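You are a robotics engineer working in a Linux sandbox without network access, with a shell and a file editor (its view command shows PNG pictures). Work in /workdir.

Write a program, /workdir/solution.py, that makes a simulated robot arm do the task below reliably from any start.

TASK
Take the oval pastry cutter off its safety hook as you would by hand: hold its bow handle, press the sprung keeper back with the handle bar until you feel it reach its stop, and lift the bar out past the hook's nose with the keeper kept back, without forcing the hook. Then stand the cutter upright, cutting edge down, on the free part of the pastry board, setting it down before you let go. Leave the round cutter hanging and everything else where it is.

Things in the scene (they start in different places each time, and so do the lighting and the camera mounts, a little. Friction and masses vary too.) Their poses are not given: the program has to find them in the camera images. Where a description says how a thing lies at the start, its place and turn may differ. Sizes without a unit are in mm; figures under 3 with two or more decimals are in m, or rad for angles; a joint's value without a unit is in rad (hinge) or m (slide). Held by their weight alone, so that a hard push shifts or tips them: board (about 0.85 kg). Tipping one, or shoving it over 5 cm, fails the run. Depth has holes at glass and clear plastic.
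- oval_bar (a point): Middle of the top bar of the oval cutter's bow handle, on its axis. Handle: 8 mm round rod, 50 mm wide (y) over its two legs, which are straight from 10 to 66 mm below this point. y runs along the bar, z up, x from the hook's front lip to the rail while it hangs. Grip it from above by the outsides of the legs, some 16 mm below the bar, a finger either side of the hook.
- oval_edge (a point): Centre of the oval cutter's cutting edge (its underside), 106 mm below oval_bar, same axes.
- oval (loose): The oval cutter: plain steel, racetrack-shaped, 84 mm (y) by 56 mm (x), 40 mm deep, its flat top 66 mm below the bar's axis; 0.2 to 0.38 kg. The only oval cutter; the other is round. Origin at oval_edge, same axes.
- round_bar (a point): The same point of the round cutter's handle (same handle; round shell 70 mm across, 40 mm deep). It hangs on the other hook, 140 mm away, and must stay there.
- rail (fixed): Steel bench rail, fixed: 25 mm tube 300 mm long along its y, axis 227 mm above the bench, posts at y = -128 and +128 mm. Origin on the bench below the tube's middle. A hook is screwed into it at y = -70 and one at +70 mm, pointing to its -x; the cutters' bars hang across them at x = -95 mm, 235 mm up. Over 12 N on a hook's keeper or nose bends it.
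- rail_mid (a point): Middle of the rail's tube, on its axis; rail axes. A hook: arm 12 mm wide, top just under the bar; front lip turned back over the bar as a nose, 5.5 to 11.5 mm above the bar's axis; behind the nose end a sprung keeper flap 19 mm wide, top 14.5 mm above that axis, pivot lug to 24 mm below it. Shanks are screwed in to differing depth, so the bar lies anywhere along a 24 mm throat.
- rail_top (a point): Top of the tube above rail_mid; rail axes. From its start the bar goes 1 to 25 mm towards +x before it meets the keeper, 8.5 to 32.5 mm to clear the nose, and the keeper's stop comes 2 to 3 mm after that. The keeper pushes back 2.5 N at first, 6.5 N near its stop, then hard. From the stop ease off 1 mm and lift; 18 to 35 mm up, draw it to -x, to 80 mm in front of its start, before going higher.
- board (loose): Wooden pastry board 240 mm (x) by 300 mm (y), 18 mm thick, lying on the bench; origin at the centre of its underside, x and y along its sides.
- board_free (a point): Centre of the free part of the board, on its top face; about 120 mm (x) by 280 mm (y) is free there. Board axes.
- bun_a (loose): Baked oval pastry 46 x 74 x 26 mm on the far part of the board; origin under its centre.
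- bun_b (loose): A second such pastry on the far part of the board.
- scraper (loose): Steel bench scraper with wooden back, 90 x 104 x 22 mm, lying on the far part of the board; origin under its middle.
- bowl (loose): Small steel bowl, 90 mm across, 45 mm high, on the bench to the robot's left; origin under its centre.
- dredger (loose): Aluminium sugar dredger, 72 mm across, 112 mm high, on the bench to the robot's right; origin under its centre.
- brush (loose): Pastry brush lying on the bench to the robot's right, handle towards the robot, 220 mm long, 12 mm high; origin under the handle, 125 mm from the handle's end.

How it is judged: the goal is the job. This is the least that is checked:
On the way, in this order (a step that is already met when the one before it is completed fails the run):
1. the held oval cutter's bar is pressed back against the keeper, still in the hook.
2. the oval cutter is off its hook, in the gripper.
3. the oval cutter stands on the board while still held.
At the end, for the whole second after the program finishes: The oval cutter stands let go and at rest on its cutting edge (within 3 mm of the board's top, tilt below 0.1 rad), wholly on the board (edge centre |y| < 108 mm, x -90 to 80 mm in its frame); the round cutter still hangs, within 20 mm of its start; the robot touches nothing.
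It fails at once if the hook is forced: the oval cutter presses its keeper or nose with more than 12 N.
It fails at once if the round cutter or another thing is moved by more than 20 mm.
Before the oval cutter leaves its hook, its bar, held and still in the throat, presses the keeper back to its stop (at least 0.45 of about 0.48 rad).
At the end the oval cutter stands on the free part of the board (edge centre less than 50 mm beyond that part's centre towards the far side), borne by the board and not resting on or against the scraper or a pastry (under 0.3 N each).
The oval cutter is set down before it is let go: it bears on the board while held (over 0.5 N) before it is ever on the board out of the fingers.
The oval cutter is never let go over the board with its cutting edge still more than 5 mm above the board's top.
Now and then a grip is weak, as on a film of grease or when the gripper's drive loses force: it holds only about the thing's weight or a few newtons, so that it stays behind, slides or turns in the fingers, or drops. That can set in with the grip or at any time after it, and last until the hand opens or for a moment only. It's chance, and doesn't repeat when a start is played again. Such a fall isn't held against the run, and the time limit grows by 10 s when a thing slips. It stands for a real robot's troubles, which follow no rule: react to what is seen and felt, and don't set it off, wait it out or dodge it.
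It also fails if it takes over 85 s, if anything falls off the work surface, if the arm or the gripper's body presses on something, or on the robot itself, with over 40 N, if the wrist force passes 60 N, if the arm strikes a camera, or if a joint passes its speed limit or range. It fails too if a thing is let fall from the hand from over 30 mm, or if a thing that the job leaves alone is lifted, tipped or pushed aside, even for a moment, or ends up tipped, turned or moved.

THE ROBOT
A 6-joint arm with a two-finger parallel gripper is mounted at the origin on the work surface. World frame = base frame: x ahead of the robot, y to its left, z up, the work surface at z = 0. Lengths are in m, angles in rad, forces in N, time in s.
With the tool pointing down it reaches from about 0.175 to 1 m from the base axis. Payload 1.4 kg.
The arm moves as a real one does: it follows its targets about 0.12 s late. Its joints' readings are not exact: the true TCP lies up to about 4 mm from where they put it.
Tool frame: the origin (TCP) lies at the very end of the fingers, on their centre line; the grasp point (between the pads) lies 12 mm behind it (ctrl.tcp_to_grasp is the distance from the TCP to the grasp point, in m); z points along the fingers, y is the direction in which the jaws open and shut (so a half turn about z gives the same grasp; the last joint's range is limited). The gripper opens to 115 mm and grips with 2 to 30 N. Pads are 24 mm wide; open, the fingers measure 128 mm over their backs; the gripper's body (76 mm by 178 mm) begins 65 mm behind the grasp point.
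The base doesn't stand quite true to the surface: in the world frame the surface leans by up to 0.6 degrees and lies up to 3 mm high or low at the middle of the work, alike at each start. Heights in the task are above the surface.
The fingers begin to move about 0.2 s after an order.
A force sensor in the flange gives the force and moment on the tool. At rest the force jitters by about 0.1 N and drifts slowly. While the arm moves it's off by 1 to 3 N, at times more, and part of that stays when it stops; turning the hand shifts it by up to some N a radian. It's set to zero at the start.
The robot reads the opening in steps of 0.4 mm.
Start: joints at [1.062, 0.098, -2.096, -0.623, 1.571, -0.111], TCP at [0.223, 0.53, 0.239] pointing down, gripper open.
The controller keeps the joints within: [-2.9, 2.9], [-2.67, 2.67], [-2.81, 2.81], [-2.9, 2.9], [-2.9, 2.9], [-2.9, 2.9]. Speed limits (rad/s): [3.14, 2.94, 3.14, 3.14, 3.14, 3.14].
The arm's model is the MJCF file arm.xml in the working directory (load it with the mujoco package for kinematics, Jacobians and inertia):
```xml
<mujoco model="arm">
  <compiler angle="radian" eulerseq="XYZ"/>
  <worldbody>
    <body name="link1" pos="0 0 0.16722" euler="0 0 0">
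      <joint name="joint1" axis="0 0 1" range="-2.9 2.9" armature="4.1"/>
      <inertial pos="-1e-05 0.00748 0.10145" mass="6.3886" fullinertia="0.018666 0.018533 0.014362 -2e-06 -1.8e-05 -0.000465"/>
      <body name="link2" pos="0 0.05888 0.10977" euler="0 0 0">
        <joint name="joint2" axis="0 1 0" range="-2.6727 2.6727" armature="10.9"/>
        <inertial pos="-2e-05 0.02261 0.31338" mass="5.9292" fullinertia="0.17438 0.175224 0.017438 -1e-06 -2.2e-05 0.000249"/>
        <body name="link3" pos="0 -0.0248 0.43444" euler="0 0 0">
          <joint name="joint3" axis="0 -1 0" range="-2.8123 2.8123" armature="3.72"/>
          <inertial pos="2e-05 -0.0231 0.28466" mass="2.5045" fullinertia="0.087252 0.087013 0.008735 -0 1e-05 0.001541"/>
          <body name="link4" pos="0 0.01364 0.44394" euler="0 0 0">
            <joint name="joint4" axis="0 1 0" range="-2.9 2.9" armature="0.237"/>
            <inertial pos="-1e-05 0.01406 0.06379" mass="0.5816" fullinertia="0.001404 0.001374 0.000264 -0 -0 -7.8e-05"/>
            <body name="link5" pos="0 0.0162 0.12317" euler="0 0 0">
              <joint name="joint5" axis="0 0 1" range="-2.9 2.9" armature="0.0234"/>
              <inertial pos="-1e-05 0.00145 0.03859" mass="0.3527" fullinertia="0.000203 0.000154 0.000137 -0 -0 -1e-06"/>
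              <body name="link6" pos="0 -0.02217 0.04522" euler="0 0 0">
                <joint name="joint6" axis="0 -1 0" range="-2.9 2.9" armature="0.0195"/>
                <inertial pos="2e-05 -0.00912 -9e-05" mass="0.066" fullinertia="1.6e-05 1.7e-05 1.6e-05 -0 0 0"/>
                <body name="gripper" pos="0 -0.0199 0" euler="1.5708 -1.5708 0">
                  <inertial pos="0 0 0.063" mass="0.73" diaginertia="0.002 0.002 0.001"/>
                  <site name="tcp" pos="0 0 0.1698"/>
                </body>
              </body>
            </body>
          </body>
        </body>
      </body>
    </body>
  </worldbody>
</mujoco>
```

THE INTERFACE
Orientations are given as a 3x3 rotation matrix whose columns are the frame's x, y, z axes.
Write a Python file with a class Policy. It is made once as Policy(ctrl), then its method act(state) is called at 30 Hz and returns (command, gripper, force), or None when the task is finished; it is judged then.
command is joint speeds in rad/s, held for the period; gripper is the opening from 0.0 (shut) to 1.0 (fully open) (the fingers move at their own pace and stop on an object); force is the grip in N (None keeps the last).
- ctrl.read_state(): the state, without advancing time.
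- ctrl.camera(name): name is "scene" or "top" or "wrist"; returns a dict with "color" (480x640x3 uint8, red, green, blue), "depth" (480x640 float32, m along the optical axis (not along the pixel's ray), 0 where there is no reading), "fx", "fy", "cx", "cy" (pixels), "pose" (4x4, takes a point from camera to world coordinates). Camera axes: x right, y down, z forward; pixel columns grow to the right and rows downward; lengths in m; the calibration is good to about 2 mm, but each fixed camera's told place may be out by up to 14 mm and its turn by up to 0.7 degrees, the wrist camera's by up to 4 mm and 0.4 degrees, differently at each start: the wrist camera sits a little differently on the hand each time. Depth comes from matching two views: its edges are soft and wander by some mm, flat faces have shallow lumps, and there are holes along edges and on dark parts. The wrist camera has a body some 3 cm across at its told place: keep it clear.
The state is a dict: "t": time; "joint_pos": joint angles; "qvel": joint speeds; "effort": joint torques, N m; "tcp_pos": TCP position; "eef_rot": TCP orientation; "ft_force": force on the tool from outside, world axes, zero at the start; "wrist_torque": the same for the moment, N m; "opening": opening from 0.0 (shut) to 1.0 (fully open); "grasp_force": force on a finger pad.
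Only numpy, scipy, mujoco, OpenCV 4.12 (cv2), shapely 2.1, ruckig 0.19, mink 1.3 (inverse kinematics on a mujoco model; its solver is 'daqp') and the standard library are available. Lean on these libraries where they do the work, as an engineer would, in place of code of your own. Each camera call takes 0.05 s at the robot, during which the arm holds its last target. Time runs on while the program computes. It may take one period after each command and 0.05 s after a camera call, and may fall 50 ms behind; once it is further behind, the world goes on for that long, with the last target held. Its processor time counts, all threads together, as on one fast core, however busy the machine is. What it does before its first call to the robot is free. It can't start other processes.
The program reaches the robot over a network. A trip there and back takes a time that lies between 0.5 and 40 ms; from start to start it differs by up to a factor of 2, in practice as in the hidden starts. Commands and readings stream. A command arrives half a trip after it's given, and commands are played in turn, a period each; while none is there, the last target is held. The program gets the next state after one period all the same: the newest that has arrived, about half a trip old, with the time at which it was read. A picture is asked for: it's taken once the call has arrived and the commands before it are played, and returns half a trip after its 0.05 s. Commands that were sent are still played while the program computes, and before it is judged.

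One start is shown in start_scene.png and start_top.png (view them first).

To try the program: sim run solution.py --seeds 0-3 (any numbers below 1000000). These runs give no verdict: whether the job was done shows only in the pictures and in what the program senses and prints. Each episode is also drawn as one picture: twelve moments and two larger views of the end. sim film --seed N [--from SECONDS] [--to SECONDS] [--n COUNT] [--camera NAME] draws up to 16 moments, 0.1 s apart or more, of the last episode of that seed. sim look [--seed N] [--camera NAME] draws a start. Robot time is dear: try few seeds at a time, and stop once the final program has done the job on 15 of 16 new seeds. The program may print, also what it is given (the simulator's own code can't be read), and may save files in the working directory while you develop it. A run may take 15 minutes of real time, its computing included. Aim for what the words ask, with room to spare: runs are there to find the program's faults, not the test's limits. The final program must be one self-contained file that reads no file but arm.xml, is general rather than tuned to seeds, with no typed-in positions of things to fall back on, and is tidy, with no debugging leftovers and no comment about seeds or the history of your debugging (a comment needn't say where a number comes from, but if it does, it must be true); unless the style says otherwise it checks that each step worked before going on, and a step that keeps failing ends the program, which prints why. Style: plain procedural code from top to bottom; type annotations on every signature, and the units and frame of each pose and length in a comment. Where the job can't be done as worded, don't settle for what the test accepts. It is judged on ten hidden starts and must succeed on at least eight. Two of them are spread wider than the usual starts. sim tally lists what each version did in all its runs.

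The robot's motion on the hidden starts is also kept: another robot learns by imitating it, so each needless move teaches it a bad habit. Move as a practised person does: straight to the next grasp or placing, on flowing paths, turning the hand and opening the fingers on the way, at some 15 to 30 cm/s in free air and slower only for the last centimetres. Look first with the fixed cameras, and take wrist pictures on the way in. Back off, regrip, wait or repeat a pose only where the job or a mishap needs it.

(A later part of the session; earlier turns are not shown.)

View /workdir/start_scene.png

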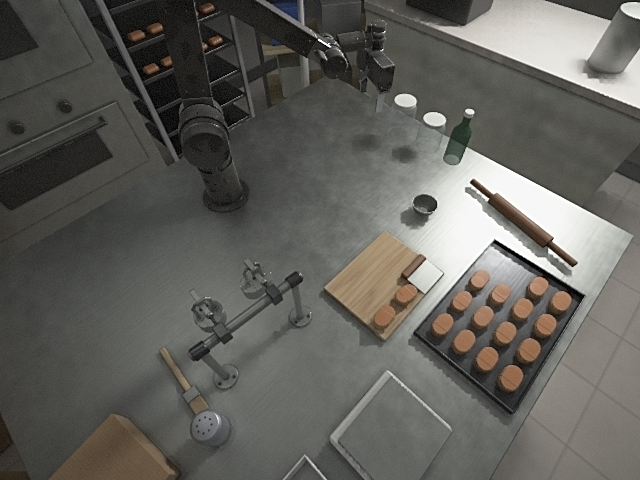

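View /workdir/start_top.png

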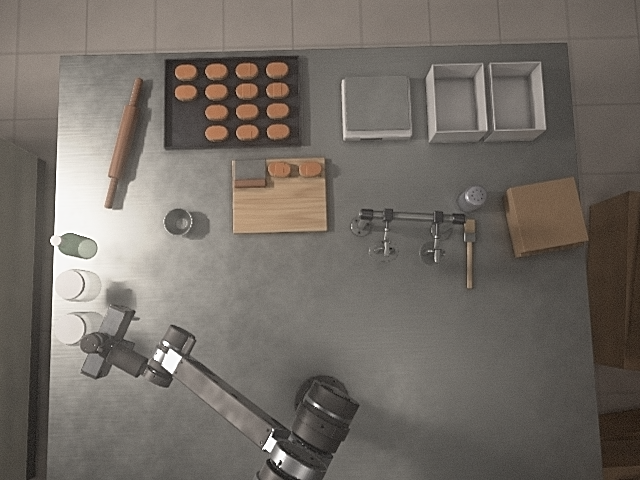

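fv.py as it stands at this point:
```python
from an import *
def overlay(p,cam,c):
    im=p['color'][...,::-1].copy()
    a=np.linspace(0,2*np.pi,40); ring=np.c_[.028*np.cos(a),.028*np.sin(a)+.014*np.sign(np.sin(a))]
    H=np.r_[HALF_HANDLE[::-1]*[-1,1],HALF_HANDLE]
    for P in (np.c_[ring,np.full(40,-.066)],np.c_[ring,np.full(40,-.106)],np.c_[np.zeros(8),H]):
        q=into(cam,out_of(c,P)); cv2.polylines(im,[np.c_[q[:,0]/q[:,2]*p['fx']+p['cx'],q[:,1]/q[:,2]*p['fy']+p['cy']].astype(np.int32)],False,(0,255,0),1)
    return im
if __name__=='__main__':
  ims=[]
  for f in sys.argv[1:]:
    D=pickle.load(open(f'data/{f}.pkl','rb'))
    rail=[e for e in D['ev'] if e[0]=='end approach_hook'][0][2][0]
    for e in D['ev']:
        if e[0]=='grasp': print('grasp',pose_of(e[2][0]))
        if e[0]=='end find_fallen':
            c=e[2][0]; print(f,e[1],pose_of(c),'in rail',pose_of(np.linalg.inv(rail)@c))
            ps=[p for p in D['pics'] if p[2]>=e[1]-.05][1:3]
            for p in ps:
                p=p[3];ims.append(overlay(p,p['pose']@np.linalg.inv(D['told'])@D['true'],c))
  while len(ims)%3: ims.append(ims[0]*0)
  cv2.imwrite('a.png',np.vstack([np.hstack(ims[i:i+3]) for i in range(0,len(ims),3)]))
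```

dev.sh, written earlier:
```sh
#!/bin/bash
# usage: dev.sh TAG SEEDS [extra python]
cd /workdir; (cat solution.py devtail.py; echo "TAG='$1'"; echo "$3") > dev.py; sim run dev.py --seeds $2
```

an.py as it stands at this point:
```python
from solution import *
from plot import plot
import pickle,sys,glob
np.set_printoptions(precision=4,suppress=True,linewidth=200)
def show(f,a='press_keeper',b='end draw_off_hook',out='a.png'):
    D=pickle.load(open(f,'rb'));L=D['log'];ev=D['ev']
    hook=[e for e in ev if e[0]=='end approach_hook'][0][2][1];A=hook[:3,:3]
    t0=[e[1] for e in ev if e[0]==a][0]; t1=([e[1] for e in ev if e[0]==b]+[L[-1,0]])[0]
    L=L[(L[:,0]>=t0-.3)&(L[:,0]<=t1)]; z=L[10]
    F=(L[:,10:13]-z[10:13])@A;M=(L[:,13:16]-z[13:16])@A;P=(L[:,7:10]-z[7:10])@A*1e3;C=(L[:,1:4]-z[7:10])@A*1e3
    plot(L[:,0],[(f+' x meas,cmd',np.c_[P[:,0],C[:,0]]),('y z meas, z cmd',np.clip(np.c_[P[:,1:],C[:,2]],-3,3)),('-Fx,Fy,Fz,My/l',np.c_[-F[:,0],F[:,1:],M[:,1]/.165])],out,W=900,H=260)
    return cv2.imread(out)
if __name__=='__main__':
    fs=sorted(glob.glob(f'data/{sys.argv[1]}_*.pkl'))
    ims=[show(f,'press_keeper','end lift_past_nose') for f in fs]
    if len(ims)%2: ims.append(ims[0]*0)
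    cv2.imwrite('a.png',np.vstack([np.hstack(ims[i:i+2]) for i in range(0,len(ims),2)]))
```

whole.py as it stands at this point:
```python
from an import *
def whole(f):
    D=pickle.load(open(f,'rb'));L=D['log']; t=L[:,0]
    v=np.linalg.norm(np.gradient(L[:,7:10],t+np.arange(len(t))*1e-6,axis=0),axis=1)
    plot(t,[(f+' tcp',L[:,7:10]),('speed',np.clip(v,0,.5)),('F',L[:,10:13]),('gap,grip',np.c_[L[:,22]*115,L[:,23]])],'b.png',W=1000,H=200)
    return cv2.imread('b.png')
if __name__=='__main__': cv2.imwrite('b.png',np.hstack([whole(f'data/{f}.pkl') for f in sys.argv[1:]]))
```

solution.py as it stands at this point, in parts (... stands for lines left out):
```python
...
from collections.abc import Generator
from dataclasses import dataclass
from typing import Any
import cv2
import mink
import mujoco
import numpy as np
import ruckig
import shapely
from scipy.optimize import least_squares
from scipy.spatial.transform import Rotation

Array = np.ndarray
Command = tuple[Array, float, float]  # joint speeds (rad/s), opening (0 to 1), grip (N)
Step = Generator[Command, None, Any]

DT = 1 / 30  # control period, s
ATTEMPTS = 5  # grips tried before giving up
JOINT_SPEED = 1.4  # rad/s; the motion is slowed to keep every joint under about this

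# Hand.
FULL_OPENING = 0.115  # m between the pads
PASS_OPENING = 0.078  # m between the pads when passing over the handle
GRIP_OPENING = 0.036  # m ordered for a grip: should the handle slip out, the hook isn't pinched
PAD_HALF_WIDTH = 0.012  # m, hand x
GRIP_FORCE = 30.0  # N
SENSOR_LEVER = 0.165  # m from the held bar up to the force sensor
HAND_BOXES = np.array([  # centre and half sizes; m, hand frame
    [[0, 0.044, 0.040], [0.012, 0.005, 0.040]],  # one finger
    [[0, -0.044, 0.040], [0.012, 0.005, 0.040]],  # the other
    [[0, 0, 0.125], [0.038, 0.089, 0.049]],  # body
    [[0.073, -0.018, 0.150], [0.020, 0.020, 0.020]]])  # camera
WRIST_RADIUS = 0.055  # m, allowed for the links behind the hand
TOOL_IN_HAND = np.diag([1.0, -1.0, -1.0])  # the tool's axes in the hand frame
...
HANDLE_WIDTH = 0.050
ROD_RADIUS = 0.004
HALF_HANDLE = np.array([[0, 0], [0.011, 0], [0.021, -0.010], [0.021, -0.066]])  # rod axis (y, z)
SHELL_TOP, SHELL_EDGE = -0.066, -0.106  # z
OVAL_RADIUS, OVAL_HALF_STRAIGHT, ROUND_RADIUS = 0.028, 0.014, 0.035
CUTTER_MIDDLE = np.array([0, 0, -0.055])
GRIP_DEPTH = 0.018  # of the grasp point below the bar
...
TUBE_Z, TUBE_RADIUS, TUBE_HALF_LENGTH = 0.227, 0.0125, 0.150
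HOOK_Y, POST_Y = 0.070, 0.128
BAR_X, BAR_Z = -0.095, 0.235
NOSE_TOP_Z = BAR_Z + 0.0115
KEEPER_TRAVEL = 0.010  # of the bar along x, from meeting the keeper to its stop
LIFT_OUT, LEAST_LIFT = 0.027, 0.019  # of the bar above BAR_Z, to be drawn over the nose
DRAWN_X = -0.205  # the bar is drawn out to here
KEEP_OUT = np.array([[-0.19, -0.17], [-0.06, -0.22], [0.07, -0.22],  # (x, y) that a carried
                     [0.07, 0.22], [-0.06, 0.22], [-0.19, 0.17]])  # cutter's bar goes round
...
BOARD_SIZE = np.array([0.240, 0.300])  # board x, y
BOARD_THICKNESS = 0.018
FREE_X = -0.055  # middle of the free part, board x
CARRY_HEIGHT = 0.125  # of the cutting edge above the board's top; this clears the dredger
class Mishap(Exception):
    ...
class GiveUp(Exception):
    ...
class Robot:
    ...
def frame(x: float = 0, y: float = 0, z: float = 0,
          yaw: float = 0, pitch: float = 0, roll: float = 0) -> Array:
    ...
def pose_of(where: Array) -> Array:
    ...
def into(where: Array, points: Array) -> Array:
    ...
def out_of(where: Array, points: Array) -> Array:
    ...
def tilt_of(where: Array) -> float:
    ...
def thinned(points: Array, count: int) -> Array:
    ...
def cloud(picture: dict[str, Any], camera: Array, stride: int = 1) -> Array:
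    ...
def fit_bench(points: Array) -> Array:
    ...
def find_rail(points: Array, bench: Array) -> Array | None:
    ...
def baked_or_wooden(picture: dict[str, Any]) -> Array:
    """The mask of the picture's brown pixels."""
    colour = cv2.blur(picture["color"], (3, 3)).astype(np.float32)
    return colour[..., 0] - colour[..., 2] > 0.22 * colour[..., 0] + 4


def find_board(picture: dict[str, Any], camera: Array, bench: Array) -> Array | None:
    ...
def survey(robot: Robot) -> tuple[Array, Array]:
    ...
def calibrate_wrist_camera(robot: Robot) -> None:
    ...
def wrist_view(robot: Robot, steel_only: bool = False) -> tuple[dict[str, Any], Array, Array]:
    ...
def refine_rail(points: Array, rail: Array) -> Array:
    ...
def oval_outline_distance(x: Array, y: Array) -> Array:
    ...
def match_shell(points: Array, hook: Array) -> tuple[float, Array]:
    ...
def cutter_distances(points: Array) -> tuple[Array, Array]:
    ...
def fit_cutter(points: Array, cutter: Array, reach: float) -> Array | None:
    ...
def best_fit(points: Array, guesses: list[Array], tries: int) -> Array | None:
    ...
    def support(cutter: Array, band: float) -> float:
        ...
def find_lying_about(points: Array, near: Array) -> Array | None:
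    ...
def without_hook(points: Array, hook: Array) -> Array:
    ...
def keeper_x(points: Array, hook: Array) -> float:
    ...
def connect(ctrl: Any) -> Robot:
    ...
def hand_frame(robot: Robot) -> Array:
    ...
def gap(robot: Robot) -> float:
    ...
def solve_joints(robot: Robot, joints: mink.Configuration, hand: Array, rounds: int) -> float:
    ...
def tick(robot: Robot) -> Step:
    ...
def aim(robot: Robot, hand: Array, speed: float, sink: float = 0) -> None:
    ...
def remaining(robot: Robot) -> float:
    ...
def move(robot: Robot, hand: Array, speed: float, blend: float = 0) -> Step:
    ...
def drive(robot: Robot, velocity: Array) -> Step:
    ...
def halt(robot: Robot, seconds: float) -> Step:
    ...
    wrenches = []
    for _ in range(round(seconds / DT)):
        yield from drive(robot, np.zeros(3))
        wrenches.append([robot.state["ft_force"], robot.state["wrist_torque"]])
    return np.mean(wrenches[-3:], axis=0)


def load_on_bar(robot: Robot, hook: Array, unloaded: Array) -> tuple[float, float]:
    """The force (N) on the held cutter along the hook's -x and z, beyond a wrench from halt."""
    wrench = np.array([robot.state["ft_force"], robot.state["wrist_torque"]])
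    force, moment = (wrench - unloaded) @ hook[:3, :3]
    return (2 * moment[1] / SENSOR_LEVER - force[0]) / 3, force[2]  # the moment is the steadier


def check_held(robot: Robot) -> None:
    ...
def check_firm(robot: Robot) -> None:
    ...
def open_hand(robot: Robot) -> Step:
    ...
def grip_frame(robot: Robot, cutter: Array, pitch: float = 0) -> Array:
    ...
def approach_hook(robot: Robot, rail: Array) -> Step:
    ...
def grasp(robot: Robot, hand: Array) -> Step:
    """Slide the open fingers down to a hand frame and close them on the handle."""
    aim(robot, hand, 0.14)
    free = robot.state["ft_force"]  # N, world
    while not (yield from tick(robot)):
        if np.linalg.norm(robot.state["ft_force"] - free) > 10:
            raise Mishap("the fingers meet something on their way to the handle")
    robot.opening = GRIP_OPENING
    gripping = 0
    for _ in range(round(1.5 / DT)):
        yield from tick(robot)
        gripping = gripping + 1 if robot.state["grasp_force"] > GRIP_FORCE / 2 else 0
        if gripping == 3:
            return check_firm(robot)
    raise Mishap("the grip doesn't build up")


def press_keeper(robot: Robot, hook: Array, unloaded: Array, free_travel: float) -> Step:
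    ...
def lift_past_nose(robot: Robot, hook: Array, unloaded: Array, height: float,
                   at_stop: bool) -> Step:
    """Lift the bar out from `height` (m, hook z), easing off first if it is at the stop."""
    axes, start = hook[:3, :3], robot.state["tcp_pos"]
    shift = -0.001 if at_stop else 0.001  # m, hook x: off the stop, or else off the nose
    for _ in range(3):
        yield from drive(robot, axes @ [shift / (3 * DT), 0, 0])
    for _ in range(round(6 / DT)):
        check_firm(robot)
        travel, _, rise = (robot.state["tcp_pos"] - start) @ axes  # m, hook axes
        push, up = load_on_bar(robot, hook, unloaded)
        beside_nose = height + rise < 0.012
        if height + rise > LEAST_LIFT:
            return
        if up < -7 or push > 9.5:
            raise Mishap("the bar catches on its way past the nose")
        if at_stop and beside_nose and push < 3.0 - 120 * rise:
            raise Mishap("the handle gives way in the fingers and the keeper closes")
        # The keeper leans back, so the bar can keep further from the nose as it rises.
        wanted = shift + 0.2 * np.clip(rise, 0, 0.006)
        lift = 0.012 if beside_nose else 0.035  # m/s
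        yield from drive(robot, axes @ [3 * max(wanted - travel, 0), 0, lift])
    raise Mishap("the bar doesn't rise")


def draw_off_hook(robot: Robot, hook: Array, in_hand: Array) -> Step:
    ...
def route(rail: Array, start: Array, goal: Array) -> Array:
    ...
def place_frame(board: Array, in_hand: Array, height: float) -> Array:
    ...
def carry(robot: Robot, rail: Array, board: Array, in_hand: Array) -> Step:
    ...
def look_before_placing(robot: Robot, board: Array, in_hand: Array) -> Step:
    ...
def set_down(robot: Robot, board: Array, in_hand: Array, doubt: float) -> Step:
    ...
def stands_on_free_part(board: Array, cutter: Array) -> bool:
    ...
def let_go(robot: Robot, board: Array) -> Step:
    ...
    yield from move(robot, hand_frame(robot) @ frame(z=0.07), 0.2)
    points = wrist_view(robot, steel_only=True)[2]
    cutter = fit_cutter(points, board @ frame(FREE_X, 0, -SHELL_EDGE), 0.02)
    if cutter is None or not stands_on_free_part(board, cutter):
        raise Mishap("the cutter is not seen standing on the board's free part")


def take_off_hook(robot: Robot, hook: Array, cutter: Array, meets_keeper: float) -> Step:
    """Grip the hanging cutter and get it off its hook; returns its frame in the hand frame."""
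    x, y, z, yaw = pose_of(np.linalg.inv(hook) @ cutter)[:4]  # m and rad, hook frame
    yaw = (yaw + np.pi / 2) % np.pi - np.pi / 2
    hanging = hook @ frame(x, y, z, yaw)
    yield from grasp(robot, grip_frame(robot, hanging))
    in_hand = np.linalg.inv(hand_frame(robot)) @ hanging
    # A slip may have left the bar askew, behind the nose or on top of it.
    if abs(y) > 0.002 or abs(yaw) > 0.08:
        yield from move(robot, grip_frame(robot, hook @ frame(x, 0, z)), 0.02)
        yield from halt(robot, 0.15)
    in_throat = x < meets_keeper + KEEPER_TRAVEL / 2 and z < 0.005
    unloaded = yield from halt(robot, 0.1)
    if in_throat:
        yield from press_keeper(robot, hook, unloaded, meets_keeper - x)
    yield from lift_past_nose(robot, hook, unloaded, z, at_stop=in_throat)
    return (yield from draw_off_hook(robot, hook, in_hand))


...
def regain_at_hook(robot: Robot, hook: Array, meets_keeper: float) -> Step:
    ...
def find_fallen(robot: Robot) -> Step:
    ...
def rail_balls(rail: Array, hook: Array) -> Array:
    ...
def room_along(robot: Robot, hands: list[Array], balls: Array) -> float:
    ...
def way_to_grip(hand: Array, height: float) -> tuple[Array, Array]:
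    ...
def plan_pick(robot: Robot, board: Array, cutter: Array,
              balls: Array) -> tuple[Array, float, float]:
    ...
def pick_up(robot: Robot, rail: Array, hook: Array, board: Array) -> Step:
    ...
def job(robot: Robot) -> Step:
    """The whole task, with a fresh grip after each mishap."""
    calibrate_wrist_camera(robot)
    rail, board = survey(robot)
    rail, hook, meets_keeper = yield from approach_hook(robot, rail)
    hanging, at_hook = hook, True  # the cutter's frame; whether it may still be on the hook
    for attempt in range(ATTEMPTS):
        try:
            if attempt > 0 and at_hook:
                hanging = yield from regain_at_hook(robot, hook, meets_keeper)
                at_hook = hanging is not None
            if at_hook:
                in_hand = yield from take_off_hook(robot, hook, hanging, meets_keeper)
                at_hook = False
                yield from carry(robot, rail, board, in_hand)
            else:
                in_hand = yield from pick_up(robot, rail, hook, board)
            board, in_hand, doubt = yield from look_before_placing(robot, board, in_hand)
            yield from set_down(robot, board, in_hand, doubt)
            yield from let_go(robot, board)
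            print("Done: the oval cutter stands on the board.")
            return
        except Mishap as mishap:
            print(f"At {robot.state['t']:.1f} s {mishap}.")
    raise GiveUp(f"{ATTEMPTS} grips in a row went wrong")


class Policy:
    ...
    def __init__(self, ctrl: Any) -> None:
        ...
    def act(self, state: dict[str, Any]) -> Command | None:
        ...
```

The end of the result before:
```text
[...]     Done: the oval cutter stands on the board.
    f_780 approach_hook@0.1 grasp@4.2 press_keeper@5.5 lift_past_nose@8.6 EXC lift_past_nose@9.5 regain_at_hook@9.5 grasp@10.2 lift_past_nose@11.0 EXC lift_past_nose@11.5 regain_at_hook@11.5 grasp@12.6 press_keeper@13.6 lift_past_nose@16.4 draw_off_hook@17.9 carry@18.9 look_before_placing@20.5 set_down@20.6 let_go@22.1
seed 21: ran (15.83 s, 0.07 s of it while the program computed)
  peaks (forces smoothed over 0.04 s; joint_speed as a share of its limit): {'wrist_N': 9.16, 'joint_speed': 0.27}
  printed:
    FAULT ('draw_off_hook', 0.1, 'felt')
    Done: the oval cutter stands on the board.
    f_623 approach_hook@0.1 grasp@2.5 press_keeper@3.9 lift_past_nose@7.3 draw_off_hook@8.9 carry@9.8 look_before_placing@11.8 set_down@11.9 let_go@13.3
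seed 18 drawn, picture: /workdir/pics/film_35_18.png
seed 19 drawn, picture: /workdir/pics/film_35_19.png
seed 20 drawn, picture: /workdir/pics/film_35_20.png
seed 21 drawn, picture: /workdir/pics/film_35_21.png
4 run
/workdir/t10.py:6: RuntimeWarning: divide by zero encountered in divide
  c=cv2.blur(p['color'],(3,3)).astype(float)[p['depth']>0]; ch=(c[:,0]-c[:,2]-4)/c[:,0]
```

```bash
cd /workdir; sed -i 's/> 0.22 \* colour/> 0.15 * colour/' solution.py; python -c "
from fv import *
np.set_printoptions(precision=1)
D=pickle.load(open('data/f_780.pkl','rb'));L=D['log']
rail,hook,mk=[e for e in D['ev'] if e[0]=='end approach_hook'][0][2];print('mk',mk)
ims=[]
for e in D['ev']:
  if e[0]=='end regain_at_hook':
    print(e[1],pose_of(np.linalg.inv(hook)@e[2])*1e3); p=[p for p in D['pics'] if p[2]<=e[1]][-1][3]
    ims.append(cv2.resize(overlay(p,p['pose']@np.linalg.inv(D['told'])@D['true'],e[2])[120:420,130:430],None,fx=2.5,fy=2.5))
cv2.imwrite('a.png',np.hstack(ims))
m=(L[:,0]>9.1)&(L[:,0]<12.4);z=L[np.searchsorted(L[:,0],5.5)]
print(np.c_[L[m,0],(into(hook,L[m,7:10])+[0,0,.0295])*1e3,(L[m,10:13]-z[10:13])@hook[:3,:3],L[m,22]*115,L[m,23]][::2])
for f,a,b in (('f_623',8.9,10),('f_442',12.5,13.3),('f_033',11,13.4)):
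  D=pickle.load(open(f'data/{f}.pkl','rb'));L=D['log'];m=(L[:,0]>a)&(L[:,0]<b);print(f);print(np.c_[L[m,0],L[m,9]*1e3,L[m,12],L[m,22]*115,L[m,23]][::2].T)
  print([pose_of(e[2][1])*1e3 for e in D['ev'] if e[0]=='end look_before_placing'])
"
```

View /workdir/a.png

```text
mk 0.011152839000693686
10.15 [18.9 -0.1  9.3 -1.1 -5.9 -0.7]
12.5917 [ 8.3 -1.  -0.1 -6.8 56.2  4.5]
[[  9.1  21.1   0.1   3.8  -4.1   0.   -0.3  49.1  30. ]
 [  9.2  21.1   0.2   4.6  -4.7   0.2  -2.2  49.1  30. ]
 [  9.3  20.9   0.2   5.3  -4.5   0.   -3.   49.1  30. ]
 [  9.3  20.9   0.2   6.3  -4.3   0.1  -2.3  49.1  30. ]
 [  9.4  21.1   0.2   7.4  -3.9   0.3  -1.9  49.1  30. ]
 [  9.5  21.3   0.2   8.6  -3.2   0.3  -2.4  49.1  30. ]
 [  9.5  21.9   0.1  10.   -0.8   0.   -2.8  49.8  30. ]
 [  9.6  22.2   0.1  11.   -0.9  -0.1  -2.5  49.8  30. ]
 [  9.7  22.2   0.1  11.6  -1.3  -0.1  -3.   49.8  30. ]
 [  9.7  22.5  -0.   12.1   0.4   0.   -0.8  53.7   0. ]
 [  9.8  22.7  -0.   12.2  -0.   -0.1  -0.5  55.5   0. ]
 [  9.9  22.9  -0.1  12.4   0.4  -0.1  -0.4  55.8   0. ]
 [  9.9  22.8  -0.1  12.    0.4  -0.3  -0.6  57.6   0. ]
 [ 10.   22.4  -0.   11.3   0.4   0.   -0.5  65.8   0. ]
 [ 10.1  22.1   0.   10.7   0.5  -0.2  -0.4  74.3   0. ]
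 [ 10.2  21.8   0.1  10.    0.4   0.   -0.5  77.9   0. ]
 [ 10.3  21.8   0.1  10.    0.5  -0.2  -0.4  77.9   0. ]
 [ 10.4  21.4   0.2   9.6   1.   -0.3   0.1  77.9   0. ]
 [ 10.4  20.3   0.3   8.8   0.4  -0.    0.   77.9   0. ]
 [ 10.5  19.1   0.3   8.5   0.5  -0.3  -0.5  77.9   0. ]
 [ 10.6  18.7   0.3   8.8   0.3   0.2  -0.7  77.9   0. ]
 [ 10.6  18.8   0.2   9.2   0.2   0.1  -0.6  77.9   0. ]
 [ 10.7  18.8   0.1   9.3   0.3   0.   -0.8  72.6   0. ]
 [ 10.8  18.8   0.    9.3   0.3   0.   -0.4  63.3   0. ]
 [ 10.8  18.8  -0.    9.3   0.2  -0.   -0.6  53.    0. ]
 [ 10.9  18.8  -0.    9.3   0.8  -0.   -0.9  48.7  30. ]
 [ 11.   18.8  -0.1   9.4   0.6   0.1  -1.   48.7  30. ]
 [ 11.   18.8  -0.1   9.4   0.5   0.3  -0.9  48.7  30. ]
 [ 11.1  18.8  -0.1   9.4   0.1   0.1  -1.4  48.7  30. ]
 [ 11.2  18.9  -0.1   9.4  -0.    0.1  -2.9  48.7  30. ]
 [ 11.2  19.2  -0.2   9.8  -0.2   0.1  -3.   48.7  30. ]
 [ 11.3  19.7  -0.3  10.4  -0.3  -0.   -2.8  48.7  30. ]
 [ 11.4  20.1  -0.4  11.   -0.6   0.2  -3.3  48.7  30. ]
 [ 11.4  20.   -0.4  11.    0.5  -0.5  -4.6  48.7  30. ]
 [ 11.5  19.8  -0.3  11.1   1.2  -0.2  -7.3  48.7  30. ]
 [ 11.6  19.4  -0.2  11.1   2.   -0.5  -9.9  48.7  30. ]
 [ 11.6  18.8  -0.1  11.2   2.4  -0.6 -14.4  48.7  30. ]
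 [ 11.7  18.5  -0.   11.3   3.1  -1.2 -17.2  48.7  30. ]
 [ 11.8  18.4  -0.   11.3   3.   -1.2 -18.1  48.7  30. ]
 [ 11.8  18.5  -0.   11.3   2.   -0.7 -19.2  48.7  30. ]
 [ 11.9  18.8  -0.1  11.4   0.4   0.4 -19.8  48.7  30. ]
 [ 12.   19.4  -0.1  11.3  -2.    1.4 -16.3  48.7  30. ]
 [ 12.   20.2  -0.2  11.3  -2.1   0.3 -13.5  48.7  30. ]
 [ 12.1  20.9  -0.4  11.2  -4.5   1.   -8.9  48.7  30. ]
 [ 12.2  21.7  -0.5  11.1  -3.7   1.1  -6.7  48.7  30. ]
 [ 12.2  22.4  -0.7  11.1  -3.5   0.3  -3.4  48.7  30. ]
 [ 12.3  22.7  -0.8  11.   -3.2  -0.2  -1.2  48.7  30. ]
 [ 12.4  23.1  -0.9  11.2   0.   -0.2  -0.1  54.1   0. ]]
f_623
[[  8.9   9.    9.1   9.2   9.2   9.3   9.4   9.4   9.5   9.6   9.6   9.7   9.8   9.8   9.9  10. ]
 [232.7 235.  238.5 238.9 238.8 238.7 238.3 237.7 237.5 237.7 238.3 238.9 239.  238.8 238.6 238.4]
 [ -2.2  -2.5  -2.5  -2.4  -3.   -1.9  -2.2  -2.8  -1.8  -2.1  -2.2  -2.2  -1.8  -2.4  -3.3  -3.8]
 [ 49.1  49.1  49.8  49.8  49.8  49.8  49.8  49.8  49.8  49.8  49.8  49.8  49.8  49.8  49.8  49.8]
 [ 30.   30.    2.    2.    2.    2.    2.    2.    2.    2.    2.    2.    2.    2.    2.    2. ]]
[array([-1.4, -0.1, 27.7,  3.2, -2.6, -1.1])]
f_442
[[ 12.5  12.6  12.7  12.7  12.8  12.9  12.9  13.   13.1  13.1  13.2  13.3]
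 [151.7 139.4 127.6 116.9 108.2 103.1 102.3 103.5 103.9 104.  104.  103.8]
 [ -2.3  -4.2  -4.1  -4.4  -4.8  -4.6  -0.7  -0.5  -0.2  -0.5  -0.5   0.8]
 [ 49.1  49.1  49.1  49.8  49.8  49.8  53.4  55.5  55.8  55.8  55.8  51.6]
 [ 30.   30.   30.   30.   30.   30.    0.    0.    0.    0.    0.    0.5]]
[array([-0.2, -0.1, 28.5,  2.5,  4.3,  5. ])]
f_033
[[ 11.   11.1  11.2  11.2  11.3  11.3  11.4  11.5  11.6  11.6  11.7  11.8  11.9  11.9  12.   12.1  12.2  12.2  12.3  12.3  12.4  12.5  12.6  12.6  12.7  12.8  12.8  12.9  12.9  13.   13.1  13.2
   13.2  13.3  13.3]
 [234.1 232.9 231.9 231.  230.1 229.2 228.3 227.3 226.  223.2 217.8 198.  191.  182.9 171.9 160.2 148.6 137.2 126.1 116.3 109.3 106.  105.9 106.6 106.7 106.  105.  104.  103.1 102.2 101.4 101.1
  100.7 100.5 100.5]
 [ -3.9  -2.   -2.8  -1.6  -0.6  -1.3  -1.6  -0.7  -1.4   0.2  -0.5  -3.2  -2.3  -2.3  -1.2  -1.6  -2.3  -2.5  -2.2  -3.1  -2.8  -2.3  -2.9  -2.4  -2.4  -2.4  -2.1  -2.2  -1.6  -1.8   1.    3.6
    4.    8.1   7. ]
 [ 49.1  49.1  49.1  49.8  49.8  49.8  49.8  49.8  49.8  49.8  49.8  49.8  49.8  49.8  49.8  49.8  49.8  49.8  49.8  49.8  49.8  49.8  49.8  49.8  49.8  49.8  49.8  49.8  49.8  49.8  49.8  49.8
   49.8  49.1  49.1]
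 [ 30.   30.   30.   30.   30.   30.   30.   30.   30.   30.   30.   30.   30.   30.   30.   30.   30.   30.   30.   30.   30.   30.   30.   30.   30.   30.   30.   30.   30.   30.   30.   30.
   30.   30.   30. ]]
[array([ 0.1, -0.2, 28.2,  0.8,  8. ,  6. ])]
```

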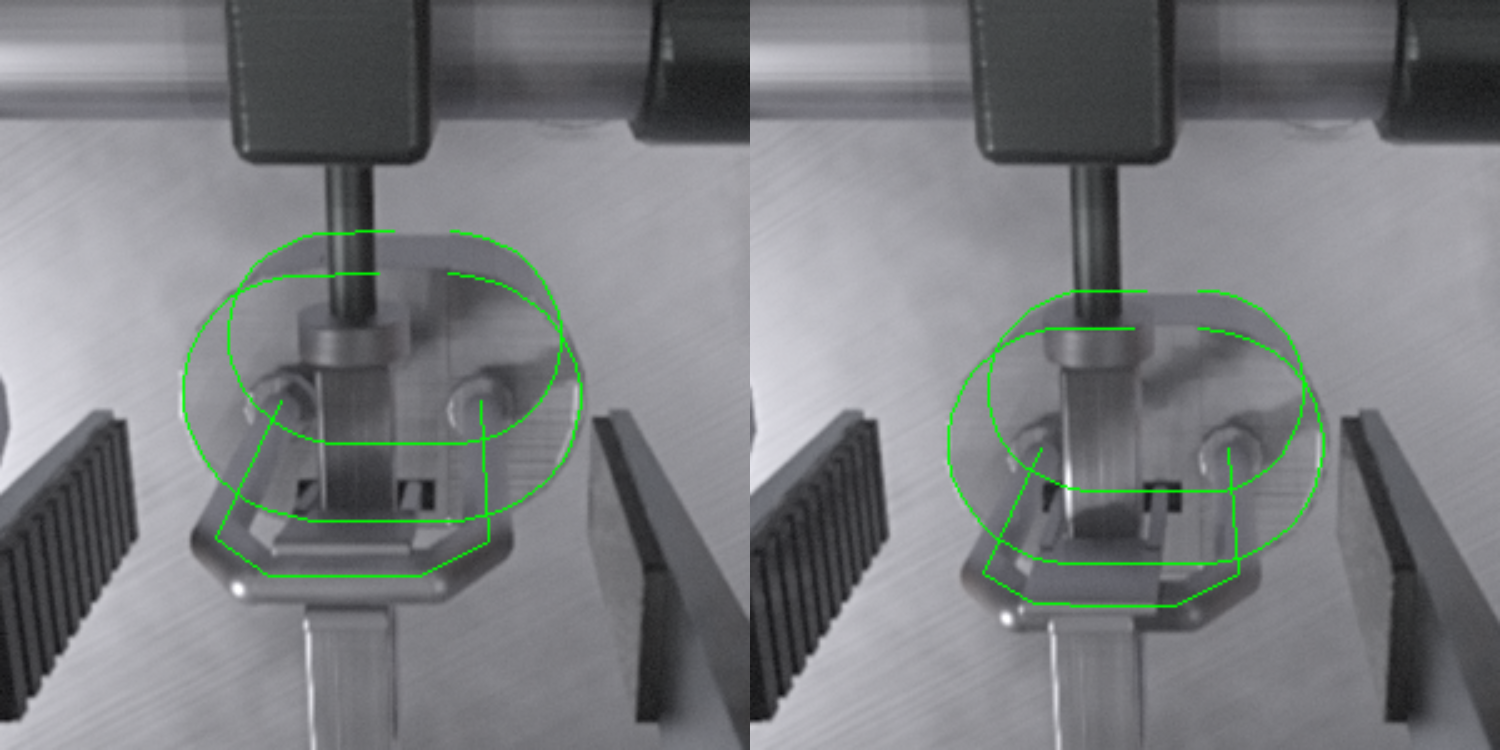

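```bash
cd /workdir; cat > e9.py <<'E'
exec(open('ed.py').read())
rep('''def load_on_bar(''','''def give_way(robot: Robot, back: Array) -> None:
    """Stop pushing at once: put the target `back` (m, world) from where the TCP has got to."""
    robot.plan.current_position = [*(robot.state["tcp_pos"] + back), *robot.plan.current_position[3:]]
    robot.plan.current_velocity = robot.plan.current_acceleration = [0.0] * 6


def load_on_bar('''.replace('''    robot.plan.current_position = [*(robot.state["tcp_pos"] + back), *robot.plan.current_position[3:]]
''','''    angles = robot.plan.current_position[3:]
    robot.plan.current_position = [*(robot.state["tcp_pos"] + back), *angles]
'''))
rep('''        if up < -7 or push > 9.5:
''','''        if up < -6 or push > 9.5:
            give_way(robot, axes @ [-0.0005, 0, -0.002])
''')
rep('''> 10:
            raise Mishap("the fingers meet''','''> 10:
            give_way(robot, 0.003 * hand[:3, 2])
            raise Mishap("the fingers meet''')
func('take_off_hook','''
def take_off_hook(robot: Robot, hook: Array, cutter: Array, meets_keeper: float,
                  disturbed: bool) -> Step:
    """Grip the hanging cutter and get it off its hook; returns its frame in the hand frame.

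    A cutter `disturbed` by a slip may hang askew, be wedged behind the nose or lie on top of it,
    and may go on shifting until it is gripped.
    """
    x, y, z, yaw = pose_of(np.linalg.inv(hook) @ cutter)[:4]  # m and rad, hook frame
    yaw = (yaw + np.pi / 2) % np.pi - np.pi / 2
    cutter = hook @ frame(x, y, z, yaw)
    yield from grasp(robot, grip_frame(robot, cutter))
    if disturbed:
        gripped = fit_cutter(without_hook(wrist_view(robot)[2], hook), cutter, 0.02)
        if gripped is None or np.linalg.norm((gripped - cutter)[:3, 3]) > 0.004:
            raise Mishap("the cutter has shifted before being gripped")
        cutter = gripped
        x, y, z = into(hook, cutter[:3, 3])
    in_hand = np.linalg.inv(hand_frame(robot)) @ cutter
    if abs(y) > 0.002 or abs(yaw) > 0.08:
        straight = hook @ frame(y=-y) @ frame(*into(hook, robot.plan.current_position[:3]))
        yield from move(robot, straight, 0.02)
        yield from halt(robot, 0.15)
    in_throat = x < meets_keeper + KEEPER_TRAVEL / 2 and z < 0.005
    unloaded = yield from halt(robot, 0.1)
    if in_throat:
        yield from press_keeper(robot, hook, unloaded, meets_keeper - x)
    yield from lift_past_nose(robot, hook, unloaded, z, at_stop=in_throat)
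    return (yield from draw_off_hook(robot, hook, in_hand))
''')
rep("hanging, meets_keeper)\n","hanging, meets_keeper, attempt > 0)\n")
rep("ATTEMPTS = 5","ATTEMPTS = 6")
open('solution.py','w').write(s)
E
python e9.py; awk 'length>100{print FILENAME": "FNR}' solution.py
./dev.sh g 20,22,23,24 "FAULT=make_fault([('lift_past_nose',0.85,'drop'),('lift_past_nose',1.25,'drop'),('draw_off_hook',0.0,'drop'),('carry',0.5,'drop')])"
```

```text
seed 20: ran (23.97 s, 0.11 s of it while the program computed)
  peaks (forces smoothed over 0.04 s; joint_speed as a share of its limit): {'wrist_N': 12.91, 'joint_speed': 0.22}
  printed:
    FAULT ('lift_past_nose', 0.85, 'drop')
    At 9.4 s the handle gives way in the fingers and the keeper closes.
    At 10.9 s the cutter has shifted before being gripped.
    Done: the oval cutter stands on the board.
    g_780 approach_hook@0.1 grasp@4.2 press_keeper@5.5 lift_past_nose@8.5 EXC lift_past_nose@9.4 regain_at_hook@9.4 grasp@10.1 regain_at_hook@10.9 grasp@12.0 press_keeper@13.1 lift_past_nose@15.8 draw_off_hook@17.4 carry@18.3 look_before_placing@20.0 set_down@20.1 let_go@21.5
seed 22: ran (21.87 s, 0.21 s of it while the program computed)
  peaks (forces smoothed over 0.04 s; joint_speed as a share of its limit): {'wrist_N': 11.13, 'joint_speed': 0.21}
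  printed:
    FAULT ('carry', 0.5, 'drop')
    At 11.7 s the cutter has slipped out of the fingers.
    g_555 approach_hook@0.1 grasp@3.5 press_keeper@4.9 lift_past_nose@8.0 draw_off_hook@9.5 carry@10.5 EXC carry@11.7 pick_up@11.7 find_fallen@11.7
    Done: the oval cutter stands on the board.
    g_555 approach_hook@0.1 grasp@3.5 press_keeper@4.9 lift_past_nose@8.0 draw_off_hook@9.5 carry@10.5 EXC carry@11.7 pick_up@11.7 find_fallen@11.7 grasp@14.5 carry@16.7 look_before_placing@17.8 set_down@17.9 let_go@19.4
seed 23: ran (20.9 s, 0.08 s of it while the program computed)
  peaks (forces smoothed over 0.04 s; joint_speed as a share of its limit): {'wrist_N': 10.9, 'joint_speed': 0.26}
  printed:
    FAULT ('draw_off_hook', 0.0, 'drop')
    At 9.1 s the cutter has slipped out of the fingers.
    Done: the oval cutter stands on the board.
    g_906 approach_hook@0.1 grasp@2.6 press_keeper@4.0 lift_past_nose@6.7 draw_off_hook@8.3 EXC draw_off_hook@9.1 regain_at_hook@9.1 grasp@9.8 lift_past_nose@11.6 draw_off_hook@13.2 carry@14.2 look_before_placing@16.8 set_down@16.9 let_go@18.4
seed 24: ran (20.85 s, 0.09 s of it while the program computed)
  peaks (forces smoothed over 0.04 s; joint_speed as a share of its limit): {'wrist_N': 9.52, 'joint_speed': 0.37}
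  printed:
    FAULT ('lift_past_nose', 1.25, 'drop')
    At 4.9 s the handle is not firmly between the pads.
    At 11.2 s the handle is not firmly between the pads.
    Done: the oval cutter stands on the board.
    g_084 approach_hook@0.1 grasp@3.5 press_keeper@4.8 EXC press_keeper@4.9 regain_at_hook@4.9 grasp@5.5 press_keeper@6.3 lift_past_nose@9.7 EXC lift_past_nose@11.2 regain_at_hook@11.2 grasp@11.9 lift_past_nose@13.0 draw_off_hook@13.4 carry@14.3 look_before_placing@16.8 set_down@16.9 let_go@18.4
seed 20 drawn, picture: /workdir/pics/film_39_20.png
seed 22 drawn, picture: /workdir/pics/film_39_22.png
seed 23 drawn, picture: /workdir/pics/film_39_23.png
seed 24 drawn, picture: /workdir/pics/film_39_24.png
4 run
```

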